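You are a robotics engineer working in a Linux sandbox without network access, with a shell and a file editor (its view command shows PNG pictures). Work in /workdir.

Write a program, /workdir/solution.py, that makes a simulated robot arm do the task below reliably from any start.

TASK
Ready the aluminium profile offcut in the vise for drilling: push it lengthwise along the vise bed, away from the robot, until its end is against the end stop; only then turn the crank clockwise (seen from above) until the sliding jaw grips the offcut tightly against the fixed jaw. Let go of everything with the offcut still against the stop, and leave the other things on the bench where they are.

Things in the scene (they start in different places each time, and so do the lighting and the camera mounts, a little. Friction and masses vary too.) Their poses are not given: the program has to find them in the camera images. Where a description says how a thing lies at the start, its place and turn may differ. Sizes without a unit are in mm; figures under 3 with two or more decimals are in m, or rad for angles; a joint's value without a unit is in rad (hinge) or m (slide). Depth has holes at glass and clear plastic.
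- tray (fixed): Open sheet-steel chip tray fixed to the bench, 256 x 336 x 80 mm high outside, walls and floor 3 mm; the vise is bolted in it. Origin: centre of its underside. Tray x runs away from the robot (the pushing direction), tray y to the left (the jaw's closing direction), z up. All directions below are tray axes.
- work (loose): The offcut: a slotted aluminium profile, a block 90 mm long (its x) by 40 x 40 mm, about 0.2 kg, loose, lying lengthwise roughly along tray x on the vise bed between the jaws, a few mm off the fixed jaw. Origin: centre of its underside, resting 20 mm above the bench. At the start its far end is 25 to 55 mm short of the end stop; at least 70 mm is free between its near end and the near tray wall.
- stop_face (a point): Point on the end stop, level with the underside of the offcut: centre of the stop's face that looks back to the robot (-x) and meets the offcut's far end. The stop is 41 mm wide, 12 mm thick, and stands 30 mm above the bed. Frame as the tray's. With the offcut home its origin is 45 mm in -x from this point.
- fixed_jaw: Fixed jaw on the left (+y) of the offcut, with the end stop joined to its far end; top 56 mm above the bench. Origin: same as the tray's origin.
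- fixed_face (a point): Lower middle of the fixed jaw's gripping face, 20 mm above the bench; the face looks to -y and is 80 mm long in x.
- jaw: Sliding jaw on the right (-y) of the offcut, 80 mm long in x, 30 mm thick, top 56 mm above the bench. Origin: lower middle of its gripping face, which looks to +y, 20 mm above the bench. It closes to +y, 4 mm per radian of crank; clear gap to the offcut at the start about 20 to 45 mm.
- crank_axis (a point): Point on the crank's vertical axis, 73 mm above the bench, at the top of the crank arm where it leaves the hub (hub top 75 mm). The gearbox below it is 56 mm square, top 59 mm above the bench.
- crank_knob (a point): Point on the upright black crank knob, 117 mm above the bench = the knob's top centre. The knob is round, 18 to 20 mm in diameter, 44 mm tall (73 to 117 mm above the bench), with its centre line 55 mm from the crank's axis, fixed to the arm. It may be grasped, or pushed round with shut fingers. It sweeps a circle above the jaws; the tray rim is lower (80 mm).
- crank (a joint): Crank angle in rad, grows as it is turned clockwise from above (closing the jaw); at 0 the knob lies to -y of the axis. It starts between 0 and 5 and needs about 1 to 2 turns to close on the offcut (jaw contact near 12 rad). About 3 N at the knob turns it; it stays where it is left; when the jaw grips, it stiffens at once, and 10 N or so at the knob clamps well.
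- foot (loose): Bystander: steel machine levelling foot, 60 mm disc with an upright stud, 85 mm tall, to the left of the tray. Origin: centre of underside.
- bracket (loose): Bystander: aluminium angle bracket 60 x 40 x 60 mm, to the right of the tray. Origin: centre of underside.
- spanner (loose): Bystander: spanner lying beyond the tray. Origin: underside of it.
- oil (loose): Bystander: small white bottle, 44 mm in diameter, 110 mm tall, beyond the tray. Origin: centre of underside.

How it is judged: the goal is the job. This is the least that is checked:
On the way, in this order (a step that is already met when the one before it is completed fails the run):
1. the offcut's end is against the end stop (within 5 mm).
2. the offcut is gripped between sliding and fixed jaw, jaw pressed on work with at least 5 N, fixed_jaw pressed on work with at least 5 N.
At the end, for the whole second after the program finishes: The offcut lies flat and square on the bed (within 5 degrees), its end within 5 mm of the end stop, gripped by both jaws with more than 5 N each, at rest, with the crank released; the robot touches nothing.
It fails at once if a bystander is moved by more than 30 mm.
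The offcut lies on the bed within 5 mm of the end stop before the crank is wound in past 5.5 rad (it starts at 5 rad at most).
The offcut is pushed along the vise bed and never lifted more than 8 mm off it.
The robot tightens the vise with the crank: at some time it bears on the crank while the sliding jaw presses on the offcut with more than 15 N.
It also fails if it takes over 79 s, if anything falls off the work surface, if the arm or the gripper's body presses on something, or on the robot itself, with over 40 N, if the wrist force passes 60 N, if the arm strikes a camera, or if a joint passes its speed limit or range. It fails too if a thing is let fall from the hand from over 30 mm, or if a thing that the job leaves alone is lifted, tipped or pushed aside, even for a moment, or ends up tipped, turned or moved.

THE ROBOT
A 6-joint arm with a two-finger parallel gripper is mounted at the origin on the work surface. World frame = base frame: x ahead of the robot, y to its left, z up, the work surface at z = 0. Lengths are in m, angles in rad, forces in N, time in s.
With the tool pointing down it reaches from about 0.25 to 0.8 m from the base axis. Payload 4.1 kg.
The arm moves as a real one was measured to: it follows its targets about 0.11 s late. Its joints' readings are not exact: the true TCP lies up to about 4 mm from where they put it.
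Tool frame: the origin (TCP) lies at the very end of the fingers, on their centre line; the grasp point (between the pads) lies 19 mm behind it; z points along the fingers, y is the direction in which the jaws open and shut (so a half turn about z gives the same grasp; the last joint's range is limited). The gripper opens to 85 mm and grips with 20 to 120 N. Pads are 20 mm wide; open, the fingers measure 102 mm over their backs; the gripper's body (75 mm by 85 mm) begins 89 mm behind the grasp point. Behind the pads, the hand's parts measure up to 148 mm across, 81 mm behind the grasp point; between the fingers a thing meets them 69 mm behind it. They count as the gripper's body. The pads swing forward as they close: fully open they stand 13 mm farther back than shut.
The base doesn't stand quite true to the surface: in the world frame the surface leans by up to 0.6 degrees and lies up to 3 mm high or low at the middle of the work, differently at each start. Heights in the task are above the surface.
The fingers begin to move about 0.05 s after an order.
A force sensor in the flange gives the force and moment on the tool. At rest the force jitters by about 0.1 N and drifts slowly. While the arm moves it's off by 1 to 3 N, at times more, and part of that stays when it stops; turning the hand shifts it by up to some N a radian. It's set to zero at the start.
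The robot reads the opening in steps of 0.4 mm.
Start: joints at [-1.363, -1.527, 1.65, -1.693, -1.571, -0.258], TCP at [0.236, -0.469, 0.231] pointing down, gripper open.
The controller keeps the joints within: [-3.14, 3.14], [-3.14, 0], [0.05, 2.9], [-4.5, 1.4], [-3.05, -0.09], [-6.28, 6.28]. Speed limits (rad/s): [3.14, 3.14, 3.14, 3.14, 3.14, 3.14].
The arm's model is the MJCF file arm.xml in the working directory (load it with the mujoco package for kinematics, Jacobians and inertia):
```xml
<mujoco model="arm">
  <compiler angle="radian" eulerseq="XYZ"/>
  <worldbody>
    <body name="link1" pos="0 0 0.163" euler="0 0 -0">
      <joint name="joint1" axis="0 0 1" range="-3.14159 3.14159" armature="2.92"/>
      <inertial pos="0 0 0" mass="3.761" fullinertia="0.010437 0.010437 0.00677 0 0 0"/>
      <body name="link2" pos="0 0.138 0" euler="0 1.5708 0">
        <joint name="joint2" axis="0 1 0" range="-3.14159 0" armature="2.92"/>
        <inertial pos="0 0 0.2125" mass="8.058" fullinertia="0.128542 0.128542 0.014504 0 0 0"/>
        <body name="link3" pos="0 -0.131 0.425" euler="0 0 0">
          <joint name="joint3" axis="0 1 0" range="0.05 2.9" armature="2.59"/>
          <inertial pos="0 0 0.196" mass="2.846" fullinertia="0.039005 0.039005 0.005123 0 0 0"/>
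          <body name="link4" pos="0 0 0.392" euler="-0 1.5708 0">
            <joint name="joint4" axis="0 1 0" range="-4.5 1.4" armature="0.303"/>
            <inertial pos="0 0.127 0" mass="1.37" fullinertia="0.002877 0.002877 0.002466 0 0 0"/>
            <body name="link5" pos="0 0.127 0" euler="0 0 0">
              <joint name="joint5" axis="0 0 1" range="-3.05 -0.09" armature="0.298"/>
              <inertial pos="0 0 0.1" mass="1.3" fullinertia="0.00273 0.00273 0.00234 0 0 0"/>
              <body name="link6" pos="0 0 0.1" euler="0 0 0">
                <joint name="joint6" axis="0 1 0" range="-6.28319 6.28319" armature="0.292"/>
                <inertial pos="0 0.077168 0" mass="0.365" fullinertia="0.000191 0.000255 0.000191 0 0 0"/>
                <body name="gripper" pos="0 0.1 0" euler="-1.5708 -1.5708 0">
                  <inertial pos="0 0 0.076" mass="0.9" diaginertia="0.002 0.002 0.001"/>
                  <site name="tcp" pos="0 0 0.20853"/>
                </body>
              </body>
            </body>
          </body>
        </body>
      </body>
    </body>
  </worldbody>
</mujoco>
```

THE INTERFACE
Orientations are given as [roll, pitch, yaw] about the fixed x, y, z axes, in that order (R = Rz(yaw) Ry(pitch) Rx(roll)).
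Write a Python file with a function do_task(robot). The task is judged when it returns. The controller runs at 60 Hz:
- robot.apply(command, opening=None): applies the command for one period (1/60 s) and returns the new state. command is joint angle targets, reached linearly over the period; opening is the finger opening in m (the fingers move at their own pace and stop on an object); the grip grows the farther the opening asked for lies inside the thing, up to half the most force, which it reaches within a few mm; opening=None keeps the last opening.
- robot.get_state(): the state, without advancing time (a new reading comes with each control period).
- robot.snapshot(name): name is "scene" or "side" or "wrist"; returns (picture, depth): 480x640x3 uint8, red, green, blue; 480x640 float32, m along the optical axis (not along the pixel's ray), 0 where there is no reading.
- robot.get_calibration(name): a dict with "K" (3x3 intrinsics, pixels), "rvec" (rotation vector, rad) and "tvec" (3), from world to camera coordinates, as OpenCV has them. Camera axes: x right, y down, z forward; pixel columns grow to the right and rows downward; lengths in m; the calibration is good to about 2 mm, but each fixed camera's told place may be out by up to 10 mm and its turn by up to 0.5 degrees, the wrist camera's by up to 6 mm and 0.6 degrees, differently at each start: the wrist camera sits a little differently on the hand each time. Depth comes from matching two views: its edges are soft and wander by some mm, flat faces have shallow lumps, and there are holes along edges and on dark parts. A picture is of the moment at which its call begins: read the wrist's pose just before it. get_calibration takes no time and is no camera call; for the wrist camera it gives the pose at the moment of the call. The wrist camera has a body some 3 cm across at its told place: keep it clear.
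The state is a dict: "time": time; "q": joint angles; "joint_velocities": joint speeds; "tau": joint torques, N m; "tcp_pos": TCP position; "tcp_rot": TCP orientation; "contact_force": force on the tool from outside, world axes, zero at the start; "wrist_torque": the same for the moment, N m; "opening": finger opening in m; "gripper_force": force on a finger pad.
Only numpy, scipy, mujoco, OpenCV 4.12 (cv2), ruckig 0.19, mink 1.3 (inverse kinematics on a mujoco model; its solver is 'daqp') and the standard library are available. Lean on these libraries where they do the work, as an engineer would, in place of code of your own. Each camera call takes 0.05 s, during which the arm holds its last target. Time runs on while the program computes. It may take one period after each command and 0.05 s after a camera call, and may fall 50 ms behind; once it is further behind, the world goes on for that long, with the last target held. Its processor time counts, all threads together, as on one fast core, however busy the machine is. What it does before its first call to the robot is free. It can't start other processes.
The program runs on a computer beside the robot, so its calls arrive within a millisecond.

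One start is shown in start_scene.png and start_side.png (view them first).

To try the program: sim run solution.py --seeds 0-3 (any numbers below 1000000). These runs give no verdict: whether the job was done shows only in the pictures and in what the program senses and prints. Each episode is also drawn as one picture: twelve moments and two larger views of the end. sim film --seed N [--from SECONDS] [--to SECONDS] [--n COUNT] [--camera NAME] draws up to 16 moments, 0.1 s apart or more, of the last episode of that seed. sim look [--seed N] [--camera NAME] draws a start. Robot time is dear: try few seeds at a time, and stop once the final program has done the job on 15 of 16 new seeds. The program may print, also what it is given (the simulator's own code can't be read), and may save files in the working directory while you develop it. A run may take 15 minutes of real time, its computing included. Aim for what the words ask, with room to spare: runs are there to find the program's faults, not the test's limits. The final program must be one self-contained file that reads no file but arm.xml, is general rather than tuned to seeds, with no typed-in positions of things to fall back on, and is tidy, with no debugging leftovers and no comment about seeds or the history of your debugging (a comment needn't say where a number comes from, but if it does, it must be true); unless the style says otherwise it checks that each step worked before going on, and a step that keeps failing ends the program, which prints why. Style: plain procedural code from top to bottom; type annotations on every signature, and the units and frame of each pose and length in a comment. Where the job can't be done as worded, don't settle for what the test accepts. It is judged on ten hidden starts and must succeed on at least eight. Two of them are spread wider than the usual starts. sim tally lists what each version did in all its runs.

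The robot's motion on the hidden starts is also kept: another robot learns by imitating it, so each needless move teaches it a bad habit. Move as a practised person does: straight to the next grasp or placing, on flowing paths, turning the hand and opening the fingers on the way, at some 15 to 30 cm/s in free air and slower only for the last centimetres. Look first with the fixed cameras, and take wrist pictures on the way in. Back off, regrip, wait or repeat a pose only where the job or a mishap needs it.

View /workdir/start_scene.png

View /workdir/start_side.png

```bash
cd /workdir; ls -la; cat arm.xml; sim --help; sim run --help; sim look --help; sim film --help; nproc; python -V
```

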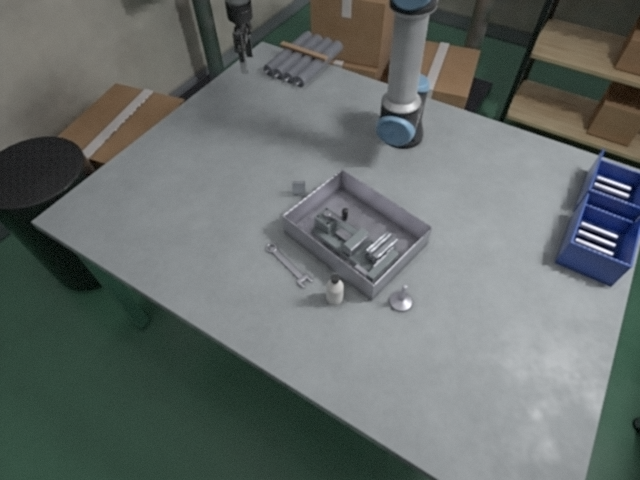

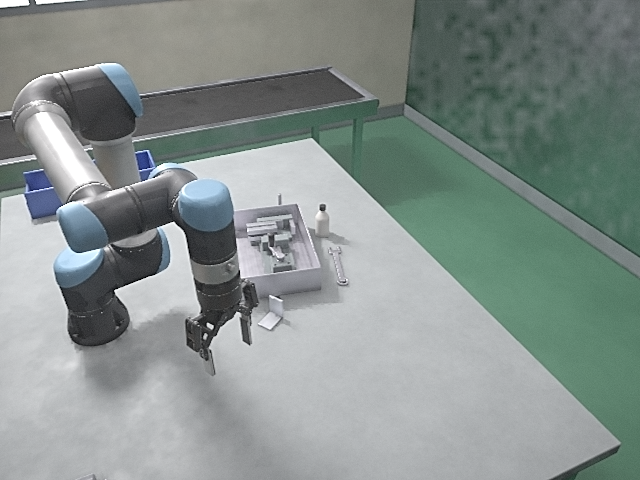

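```text
total 792
drwxr-xr-x  3 agent agent   4096 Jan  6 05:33 .
drwxr-xr-x 23 root  root    4096 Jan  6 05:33 ..
-rw-r--r--  1 agent agent   1909 Jan  1  1970 arm.xml
drwxr-xr-x  2 agent agent   4096 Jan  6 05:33 pics
-rw-r--r--  1 agent agent 384227 Jan  1  1970 start_scene.png
-rw-r--r--  1 agent agent 408383 Jan  1  1970 start_side.png
<mujoco model="arm">
  <compiler angle="radian" eulerseq="XYZ"/>
  <worldbody>
    <body name="link1" pos="0 0 0.163" euler="0 0 -0">
      <joint name="joint1" axis="0 0 1" range="-3.14159 3.14159" armature="2.92"/>
      <inertial pos="0 0 0" mass="3.761" fullinertia="0.010437 0.010437 0.00677 0 0 0"/>
      <body name="link2" pos="0 0.138 0" euler="0 1.5708 0">
        <joint name="joint2" axis="0 1 0" range="-3.14159 0" armature="2.92"/>
        <inertial pos="0 0 0.2125" mass="8.058" fullinertia="0.128542 0.128542 0.014504 0 0 0"/>
        <body name="link3" pos="0 -0.131 0.425" euler="0 0 0">
          <joint name="joint3" axis="0 1 0" range="0.05 2.9" armature="2.59"/>
          <inertial pos="0 0 0.196" mass="2.846" fullinertia="0.039005 0.039005 0.005123 0 0 0"/>
          <body name="link4" pos="0 0 0.392" euler="-0 1.5708 0">
            <joint name="joint4" axis="0 1 0" range="-4.5 1.4" armature="0.303"/>
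            <inertial pos="0 0.127 0" mass="1.37" fullinertia="0.002877 0.002877 0.002466 0 0 0"/>
            <body name="link5" pos="0 0.127 0" euler="0 0 0">
              <joint name="joint5" axis="0 0 1" range="-3.05 -0.09" armature="0.298"/>
              <inertial pos="0 0 0.1" mass="1.3" fullinertia="0.00273 0.00273 0.00234 0 0 0"/>
              <body name="link6" pos="0 0 0.1" euler="0 0 0">
                <joint name="joint6" axis="0 1 0" range="-6.28319 6.28319" armature="0.292"/>
                <inertial pos="0 0.077168 0" mass="0.365" fullinertia="0.000191 0.000255 0.000191 0 0 0"/>
                <body name="gripper" pos="0 0.1 0" euler="-1.5708 -1.5708 0">
                  <inertial pos="0 0 0.076" mass="0.9" diaginertia="0.002 0.002 0.001"/>
                  <site name="tcp" pos="0 0 0.20853"/>
                </body>
              </body>
            </body>
          </body>
        </body>
      </body>
    </body>
  </worldbody>
</mujoco>usage: sim [-h] {run,look,film,tally} ...

positional arguments:
  {run,look,film,tally}

options:
  -h, --help            show this help message and exit
usage: sim run [-h] [--seeds SEEDS] [--film] program

positional arguments:
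  program

options:
  -h, --help     show this help message and exit
  --seeds SEEDS
  --film
usage: sim look [-h] [--seed SEED] [--camera CAMERA]

options:
  -h, --help       show this help message and exit
  --seed SEED
  --camera CAMERA
usage: sim film [-h] [--seed SEED] [--from START] [--to STOP] [--n N]
                [--camera CAMERA]

options:
  -h, --help       show this help message and exit
  --seed SEED
  --from START
  --to STOP
  --n N
  --camera CAMERA
4
Python 3.13.15
```

```bash
cd /workdir; mkdir -p dev data; cat > dev/cap0.py <<'E'
import numpy as np, pickle, time
def do_task(robot):
    d={}
    d['state']=robot.get_state()
    for n in ['scene','side','wrist']:
        d[n]=(robot.snapshot(n),robot.get_calibration(n))
    pickle.dump(d,open('/workdir/data/s_%d.pkl'%int(time.time()*1000),'wb'))
    print(d['state'])
    for n in ['scene','side','wrist']: print(n,d[n][1])
E
sim run dev/cap0.py --seeds 0-5; ls data pics; sim look --seed 0 --camera wrist; python -c "import matplotlib; print('mpl')"
```

```text
seed 0: ran (1.45 s)
  peaks (forces smoothed over 0.04 s; joint_speed as a share of its limit): {'wrist_N': 0.02, 'joint_speed': 0.0}
  printed:
    {'time': 0.0, 'q': array([-1.363104, -1.527096,  1.649604, -1.6932  , -1.5708  , -0.258108]), 'joint_velocities': array([ 0.00119168, -0.00103099, -0.00324209, -0.00129117, -0.00298568,
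           -0.00013928]), 'tau': array([-1.03279714e-01, -2.44682711e+01, -2.29959981e+01, -2.53517532e+00,
            1.31729279e-03,  2.28926265e-03]), 'tcp_pos': array([ 0.23578677, -0.46905715,  0.23115472]), 'tcp_rot': array([-3.14156958e+00,  1.01808525e-04, -1.10499600e+00]), 'contact_force': array([0., 0., 0.]), 'wrist_torque': array([-3.94050646e-05, -5.54441848e-04,  3.35387640e-04]), 'gripper_force': 0.0, 'opening': 0.085376}
    scene {'K': array([[436.26422316,   0.        , 320.7988396 ],
           [  0.        , 436.26422316, 239.76462641],
           [  0.        ,   0.        ,   1.        ]]), 'rvec': array([ 1.31757665,  2.41137858, -0.73275395]), 'tvec': array([ 0.2831926 , -0.37483604,  1.56295243])}
    side {'K': array([[539.40134077,   0.        , 314.8472068 ],
           [  0.        , 539.40134077, 238.71371518],
           [  0.        ,   0.        ,   1.        ]]), 'rvec': array([ 2.13703116, -0.41727424,  0.22278698]), 'tvec': array([-0.55399967,  0.21805544,  1.4105111 ])}
    wrist {'K': array([[351.71603402,   0.        , 319.00183619],
           [  0.        , 351.71603402, 239.64600061],
           [  0.        ,   0.        ,   1.        ]]), 'rvec': array([-0.70058352,  2.96614982,  0.42373904]), 'tvec': array([0.02380884, 0.46797015, 0.57316807])}
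seed 1: ran (1.45 s)
  peaks (forces smoothed over 0.04 s; joint_speed as a share of its limit): {'wrist_N': 0.02, 'joint_speed': 0.0}
  printed:
    {'time': 0.0, 'q': array([-1.363104, -1.527096,  1.649604, -1.6932  , -1.5708  , -0.258096]), 'joint_velocities': array([-0.00010044,  0.00107039, -0.00288937, -0.00038574,  0.00400064,
            0.00227308]), 'tau': array([ 1.95317264e-01, -2.46533721e+01, -2.29748668e+01, -2.52719146e+00,
            2.31335180e-02,  5.29302360e-03]), 'tcp_pos': array([ 0.23578677, -0.46905715,  0.23115472]), 'tcp_rot': array([-3.14156958e+00,  1.01808801e-04, -1.10500800e+00]), 'contact_force': array([0., 0., 0.]), 'wrist_torque': array([0.0064263 , 0.00428395, 0.0024215 ]), 'gripper_force': 0.0, 'opening': 0.085376}
    scene {'K': array([[436.26422316,   0.        , 320.7988396 ],
           [  0.        , 436.26422316, 239.76462641],
           [  0.        ,   0.        ,   1.        ]]), 'rvec': array([ 1.35888666,  2.37142306, -0.7400973 ]), 'tvec': array([ 0.26017325, -0.39786951,  1.53245359])}
    side {'K': array([[539.40134077,   0.        , 314.8472068 ],
           [  0.        , 539.40134077, 238.71371518],
           [  0.        ,   0.        ,   1.        ]]), 'rvec': array([ 2.14647964, -0.46365358,  0.19654849]), 'tvec': array([-0.54390438,  0.24268017,  1.41098538])}
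    wrist {'K': array([[351.71603402,   0.        , 319.00183619],
           [  0.        , 351.71603402, 239.64600061],
           [  0.        ,   0.        ,   1.        ]]), 'rvec': array([-0.7005836 ,  2.96614969,  0.423739  ]), 'tvec': array([0.02381098, 0.46797025, 0.57316872])}
seed 2: ran (1.45 s)
  peaks (forces smoothed over 0.04 s; joint_speed as a share of its limit): {'wrist_N': 0.03, 'joint_speed': 0.0}
  printed:
    {'time': 0.0, 'q': array([-1.363092, -1.527096,  1.649604, -1.6932  , -1.5708  , -0.258096]), 'joint_velocities': array([-0.00129469, -0.00164715,  0.00184518,  0.00144606,  0.0016743 ,
           -0.00206012]), 'tau': array([-1.72343588e-01, -2.44415770e+01, -2.29996475e+01, -2.53692313e+00,
           -1.82632385e-03, -4.13408653e-03]), 'tcp_pos': array([ 0.2357924 , -0.46905432,  0.23115472]), 'tcp_rot': array([-3.14156958e+00,  1.01808801e-04, -1.10499600e+00]), 'contact_force': array([0., 0., 0.]), 'wrist_torque': array([-9.86509391e-05,  9.33600452e-04,  7.04021987e-04]), 'gripper_force': 0.0, 'opening': 0.085376}
    scene {'K': array([[436.26422316,   0.        , 320.7988396 ],
           [  0.        , 436.26422316, 239.76462641],
           [  0.        ,   0.        ,   1.        ]]), 'rvec': array([ 1.33404493,  2.40903576, -0.75757498]), 'tvec': array([ 0.30082425, -0.39268891,  1.55574955])}
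    side {'K': array([[539.40134077,   0.        , 314.8472068 ],
           [  0.        , 539.40134077, 238.71371518],
           [  0.        ,   0.        ,   1.        ]]), 'rvec': array([ 2.15473551, -0.43219127,  0.23857049]), 'tvec': array([-0.56759487,  0.22669181,  1.41008992])}
    wrist {'K': array([[351.71603402,   0.        , 319.00183619],
           [  0.        , 351.71603402, 239.64600061],
           [  0.        ,   0.        ,   1.        ]]), 'rvec': array([-0.70058363,  2.96614965,  0.42373894]), 'tvec': array([0.02381576, 0.46796869, 0.57316807])}
seed 3: ran (1.45 s)
  peaks (forces smoothed over 0.04 s; joint_speed as a share of its limit): {'wrist_N': 0.03, 'joint_speed': 0.0}
  printed:
    {'time': 0.0, 'q': array([-1.363092, -1.527096,  1.649604, -1.6932  , -1.570788, -0.258096]), 'joint_velocities': array([-0.00149177,  0.0015927 ,  0.00011813,  0.00199896, -0.00077059,
           -0.00149763]), 'tau': array([-2.63413175e-01, -2.46789437e+01, -2.29773205e+01, -2.52085529e+00,
           -1.13091527e-02, -8.12927801e-04]), 'tcp_pos': array([ 0.23579602, -0.46905356,  0.23115472]), 'tcp_rot': array([-3.14155797e+00,  9.87459205e-05, -1.10499600e+00]), 'contact_force': array([0., 0., 0.]), 'wrist_torque': array([-0.00505907,  0.00079239,  0.00385665]), 'gripper_force': 0.0, 'opening': 0.085376}
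    scene {'K': array([[436.26422316,   0.        , 320.7988396 ],
           [  0.        , 436.26422316, 239.76462641],
           [  0.        ,   0.        ,   1.        ]]), 'rvec': array([ 1.34730088,  2.41187099, -0.7494528 ]), 'tvec': array([ 0.30259244, -0.39745056,  1.54752198])}
    side {'K': array([[539.40134077,   0.        , 314.8472068 ],
           [  0.        , 539.40134077, 238.71371518],
           [  0.        ,   0.        ,   1.        ]]), 'rvec': array([ 2.1439212 , -0.42404282,  0.25065373]), 'tvec': array([-0.54781938,  0.21176572,  1.38353499])}
    wrist {'K': array([[351.71603402,   0.        , 319.00183619],
           [  0.        , 351.71603402, 239.64600061],
           [  0.        ,   0.        ,   1.        ]]), 'rvec': array([-0.70058374,  2.96614968,  0.42373917]), 'tvec': array([0.02381094, 0.46797007, 0.57316862])}
seed 4: ran (1.45 s)
  peaks (forces smoothed over 0.04 s; joint_speed as a share of its limit): {'wrist_N': 0.02, 'joint_speed': 0.0}
  printed:
    {'time': 0.0, 'q': array([-1.363104, -1.527096,  1.649604, -1.6932  , -1.5708  , -0.258096]), 'joint_velocities': array([-1.91094070e-05,  1.02009756e-03, -7.69214950e-04, -2.09892907e-03,
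           -9.52337114e-04,  3.65284523e-04]), 'tau': array([ 1.68285314e-01, -2.47318174e+01, -2.29725288e+01, -2.52301431e+00,
            8.63187838e-03, -3.06585780e-03]), 'tcp_pos': array([ 0.23578677, -0.46905715,  0.23115472]), 'tcp_rot': array([-3.14156958e+00,  1.01808801e-04, -1.10500800e+00]), 'contact_force': array([0., 0., 0.]), 'wrist_torque': array([ 0.00089744, -0.00167851,  0.0078546 ]), 'gripper_force': 0.0, 'opening': 0.085376}
    scene {'K': array([[436.26422316,   0.        , 320.7988396 ],
           [  0.        , 436.26422316, 239.76462641],
           [  0.        ,   0.        ,   1.        ]]), 'rvec': array([ 1.34980106,  2.36658129, -0.77767022]), 'tvec': array([ 0.25252556, -0.36641315,  1.5801131 ])}
    side {'K': array([[539.40134077,   0.        , 314.8472068 ],
           [  0.        , 539.40134077, 238.71371518],
           [  0.        ,   0.        ,   1.        ]]), 'rvec': array([ 2.160927  , -0.39410182,  0.19325623]), 'tvec': array([-0.53641495,  0.21678694,  1.45409779])}
    wrist {'K': array([[351.71603402,   0.        , 319.00183619],
           [  0.        , 351.71603402, 239.64600061],
           [  0.        ,   0.        ,   1.        ]]), 'rvec': array([-0.70058356,  2.96614979,  0.42373924]), 'tvec': array([0.02381038, 0.46797045, 0.57316902])}
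seed 5: ran (1.45 s)
  peaks (forces smoothed over 0.04 s; joint_speed as a share of its limit): {'wrist_N': 0.03, 'joint_speed': 0.0}
  printed:
    {'time': 0.0, 'q': array([-1.363092, -1.527096,  1.649604, -1.693212, -1.5708  , -0.258108]), 'joint_velocities': array([ 0.00103903,  0.00307704, -0.00097613, -0.00243173,  0.00128838,
           -0.00024869]), 'tau': array([-1.69387596e-01, -2.43744832e+01, -2.30160529e+01, -2.53558474e+00,
           -6.11056151e-03,  2.68454673e-03]), 'tcp_pos': array([ 0.23579316, -0.46905795,  0.23115592]), 'tcp_rot': array([-3.14157264e+00,  9.02060288e-05, -1.10498400e+00]), 'contact_force': array([0., 0., 0.]), 'wrist_torque': array([-0.0075592 , -0.00265865, -0.0006449 ]), 'gripper_force': 0.0, 'opening': 0.085376}
    scene {'K': array([[436.26422316,   0.        , 320.7988396 ],
           [  0.        , 436.26422316, 239.76462641],
           [  0.        ,   0.        ,   1.        ]]), 'rvec': array([ 1.28719324,  2.42770392, -0.73739755]), 'tvec': array([ 0.32169358, -0.37446079,  1.54603905])}
    side {'K': array([[539.40134077,   0.        , 314.8472068 ],
           [  0.        , 539.40134077, 238.71371518],
           [  0.        ,   0.        ,   1.        ]]), 'rvec': array([ 2.12000816, -0.45781767,  0.20937477]), 'tvec': array([-0.53245932,  0.26057972,  1.41496044])}
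    wrist {'K': array([[351.71603402,   0.        , 319.00183619],
           [  0.        , 351.71603402, 239.64600061],
           [  0.        ,   0.        ,   1.        ]]), 'rvec': array([-0.70058403,  2.96614961,  0.42373903]), 'tvec': array([0.02381435, 0.46796871, 0.57316764])}
6 run
data:
s_1799213625164.pkl
s_1799213625370.pkl
s_1799213625428.pkl
s_1799213625638.pkl
s_1799213627997.pkl
s_1799213628270.pkl

pics:
picture: /workdir/pics/look_1.png
Traceback (most recent call last):
  File "<string>", line 1, in <module>
    import matplotlib; print('mpl')
    ^^^^^^^^^^^^^^^^^
ModuleNotFoundError: No module named 'matplotlib'
```

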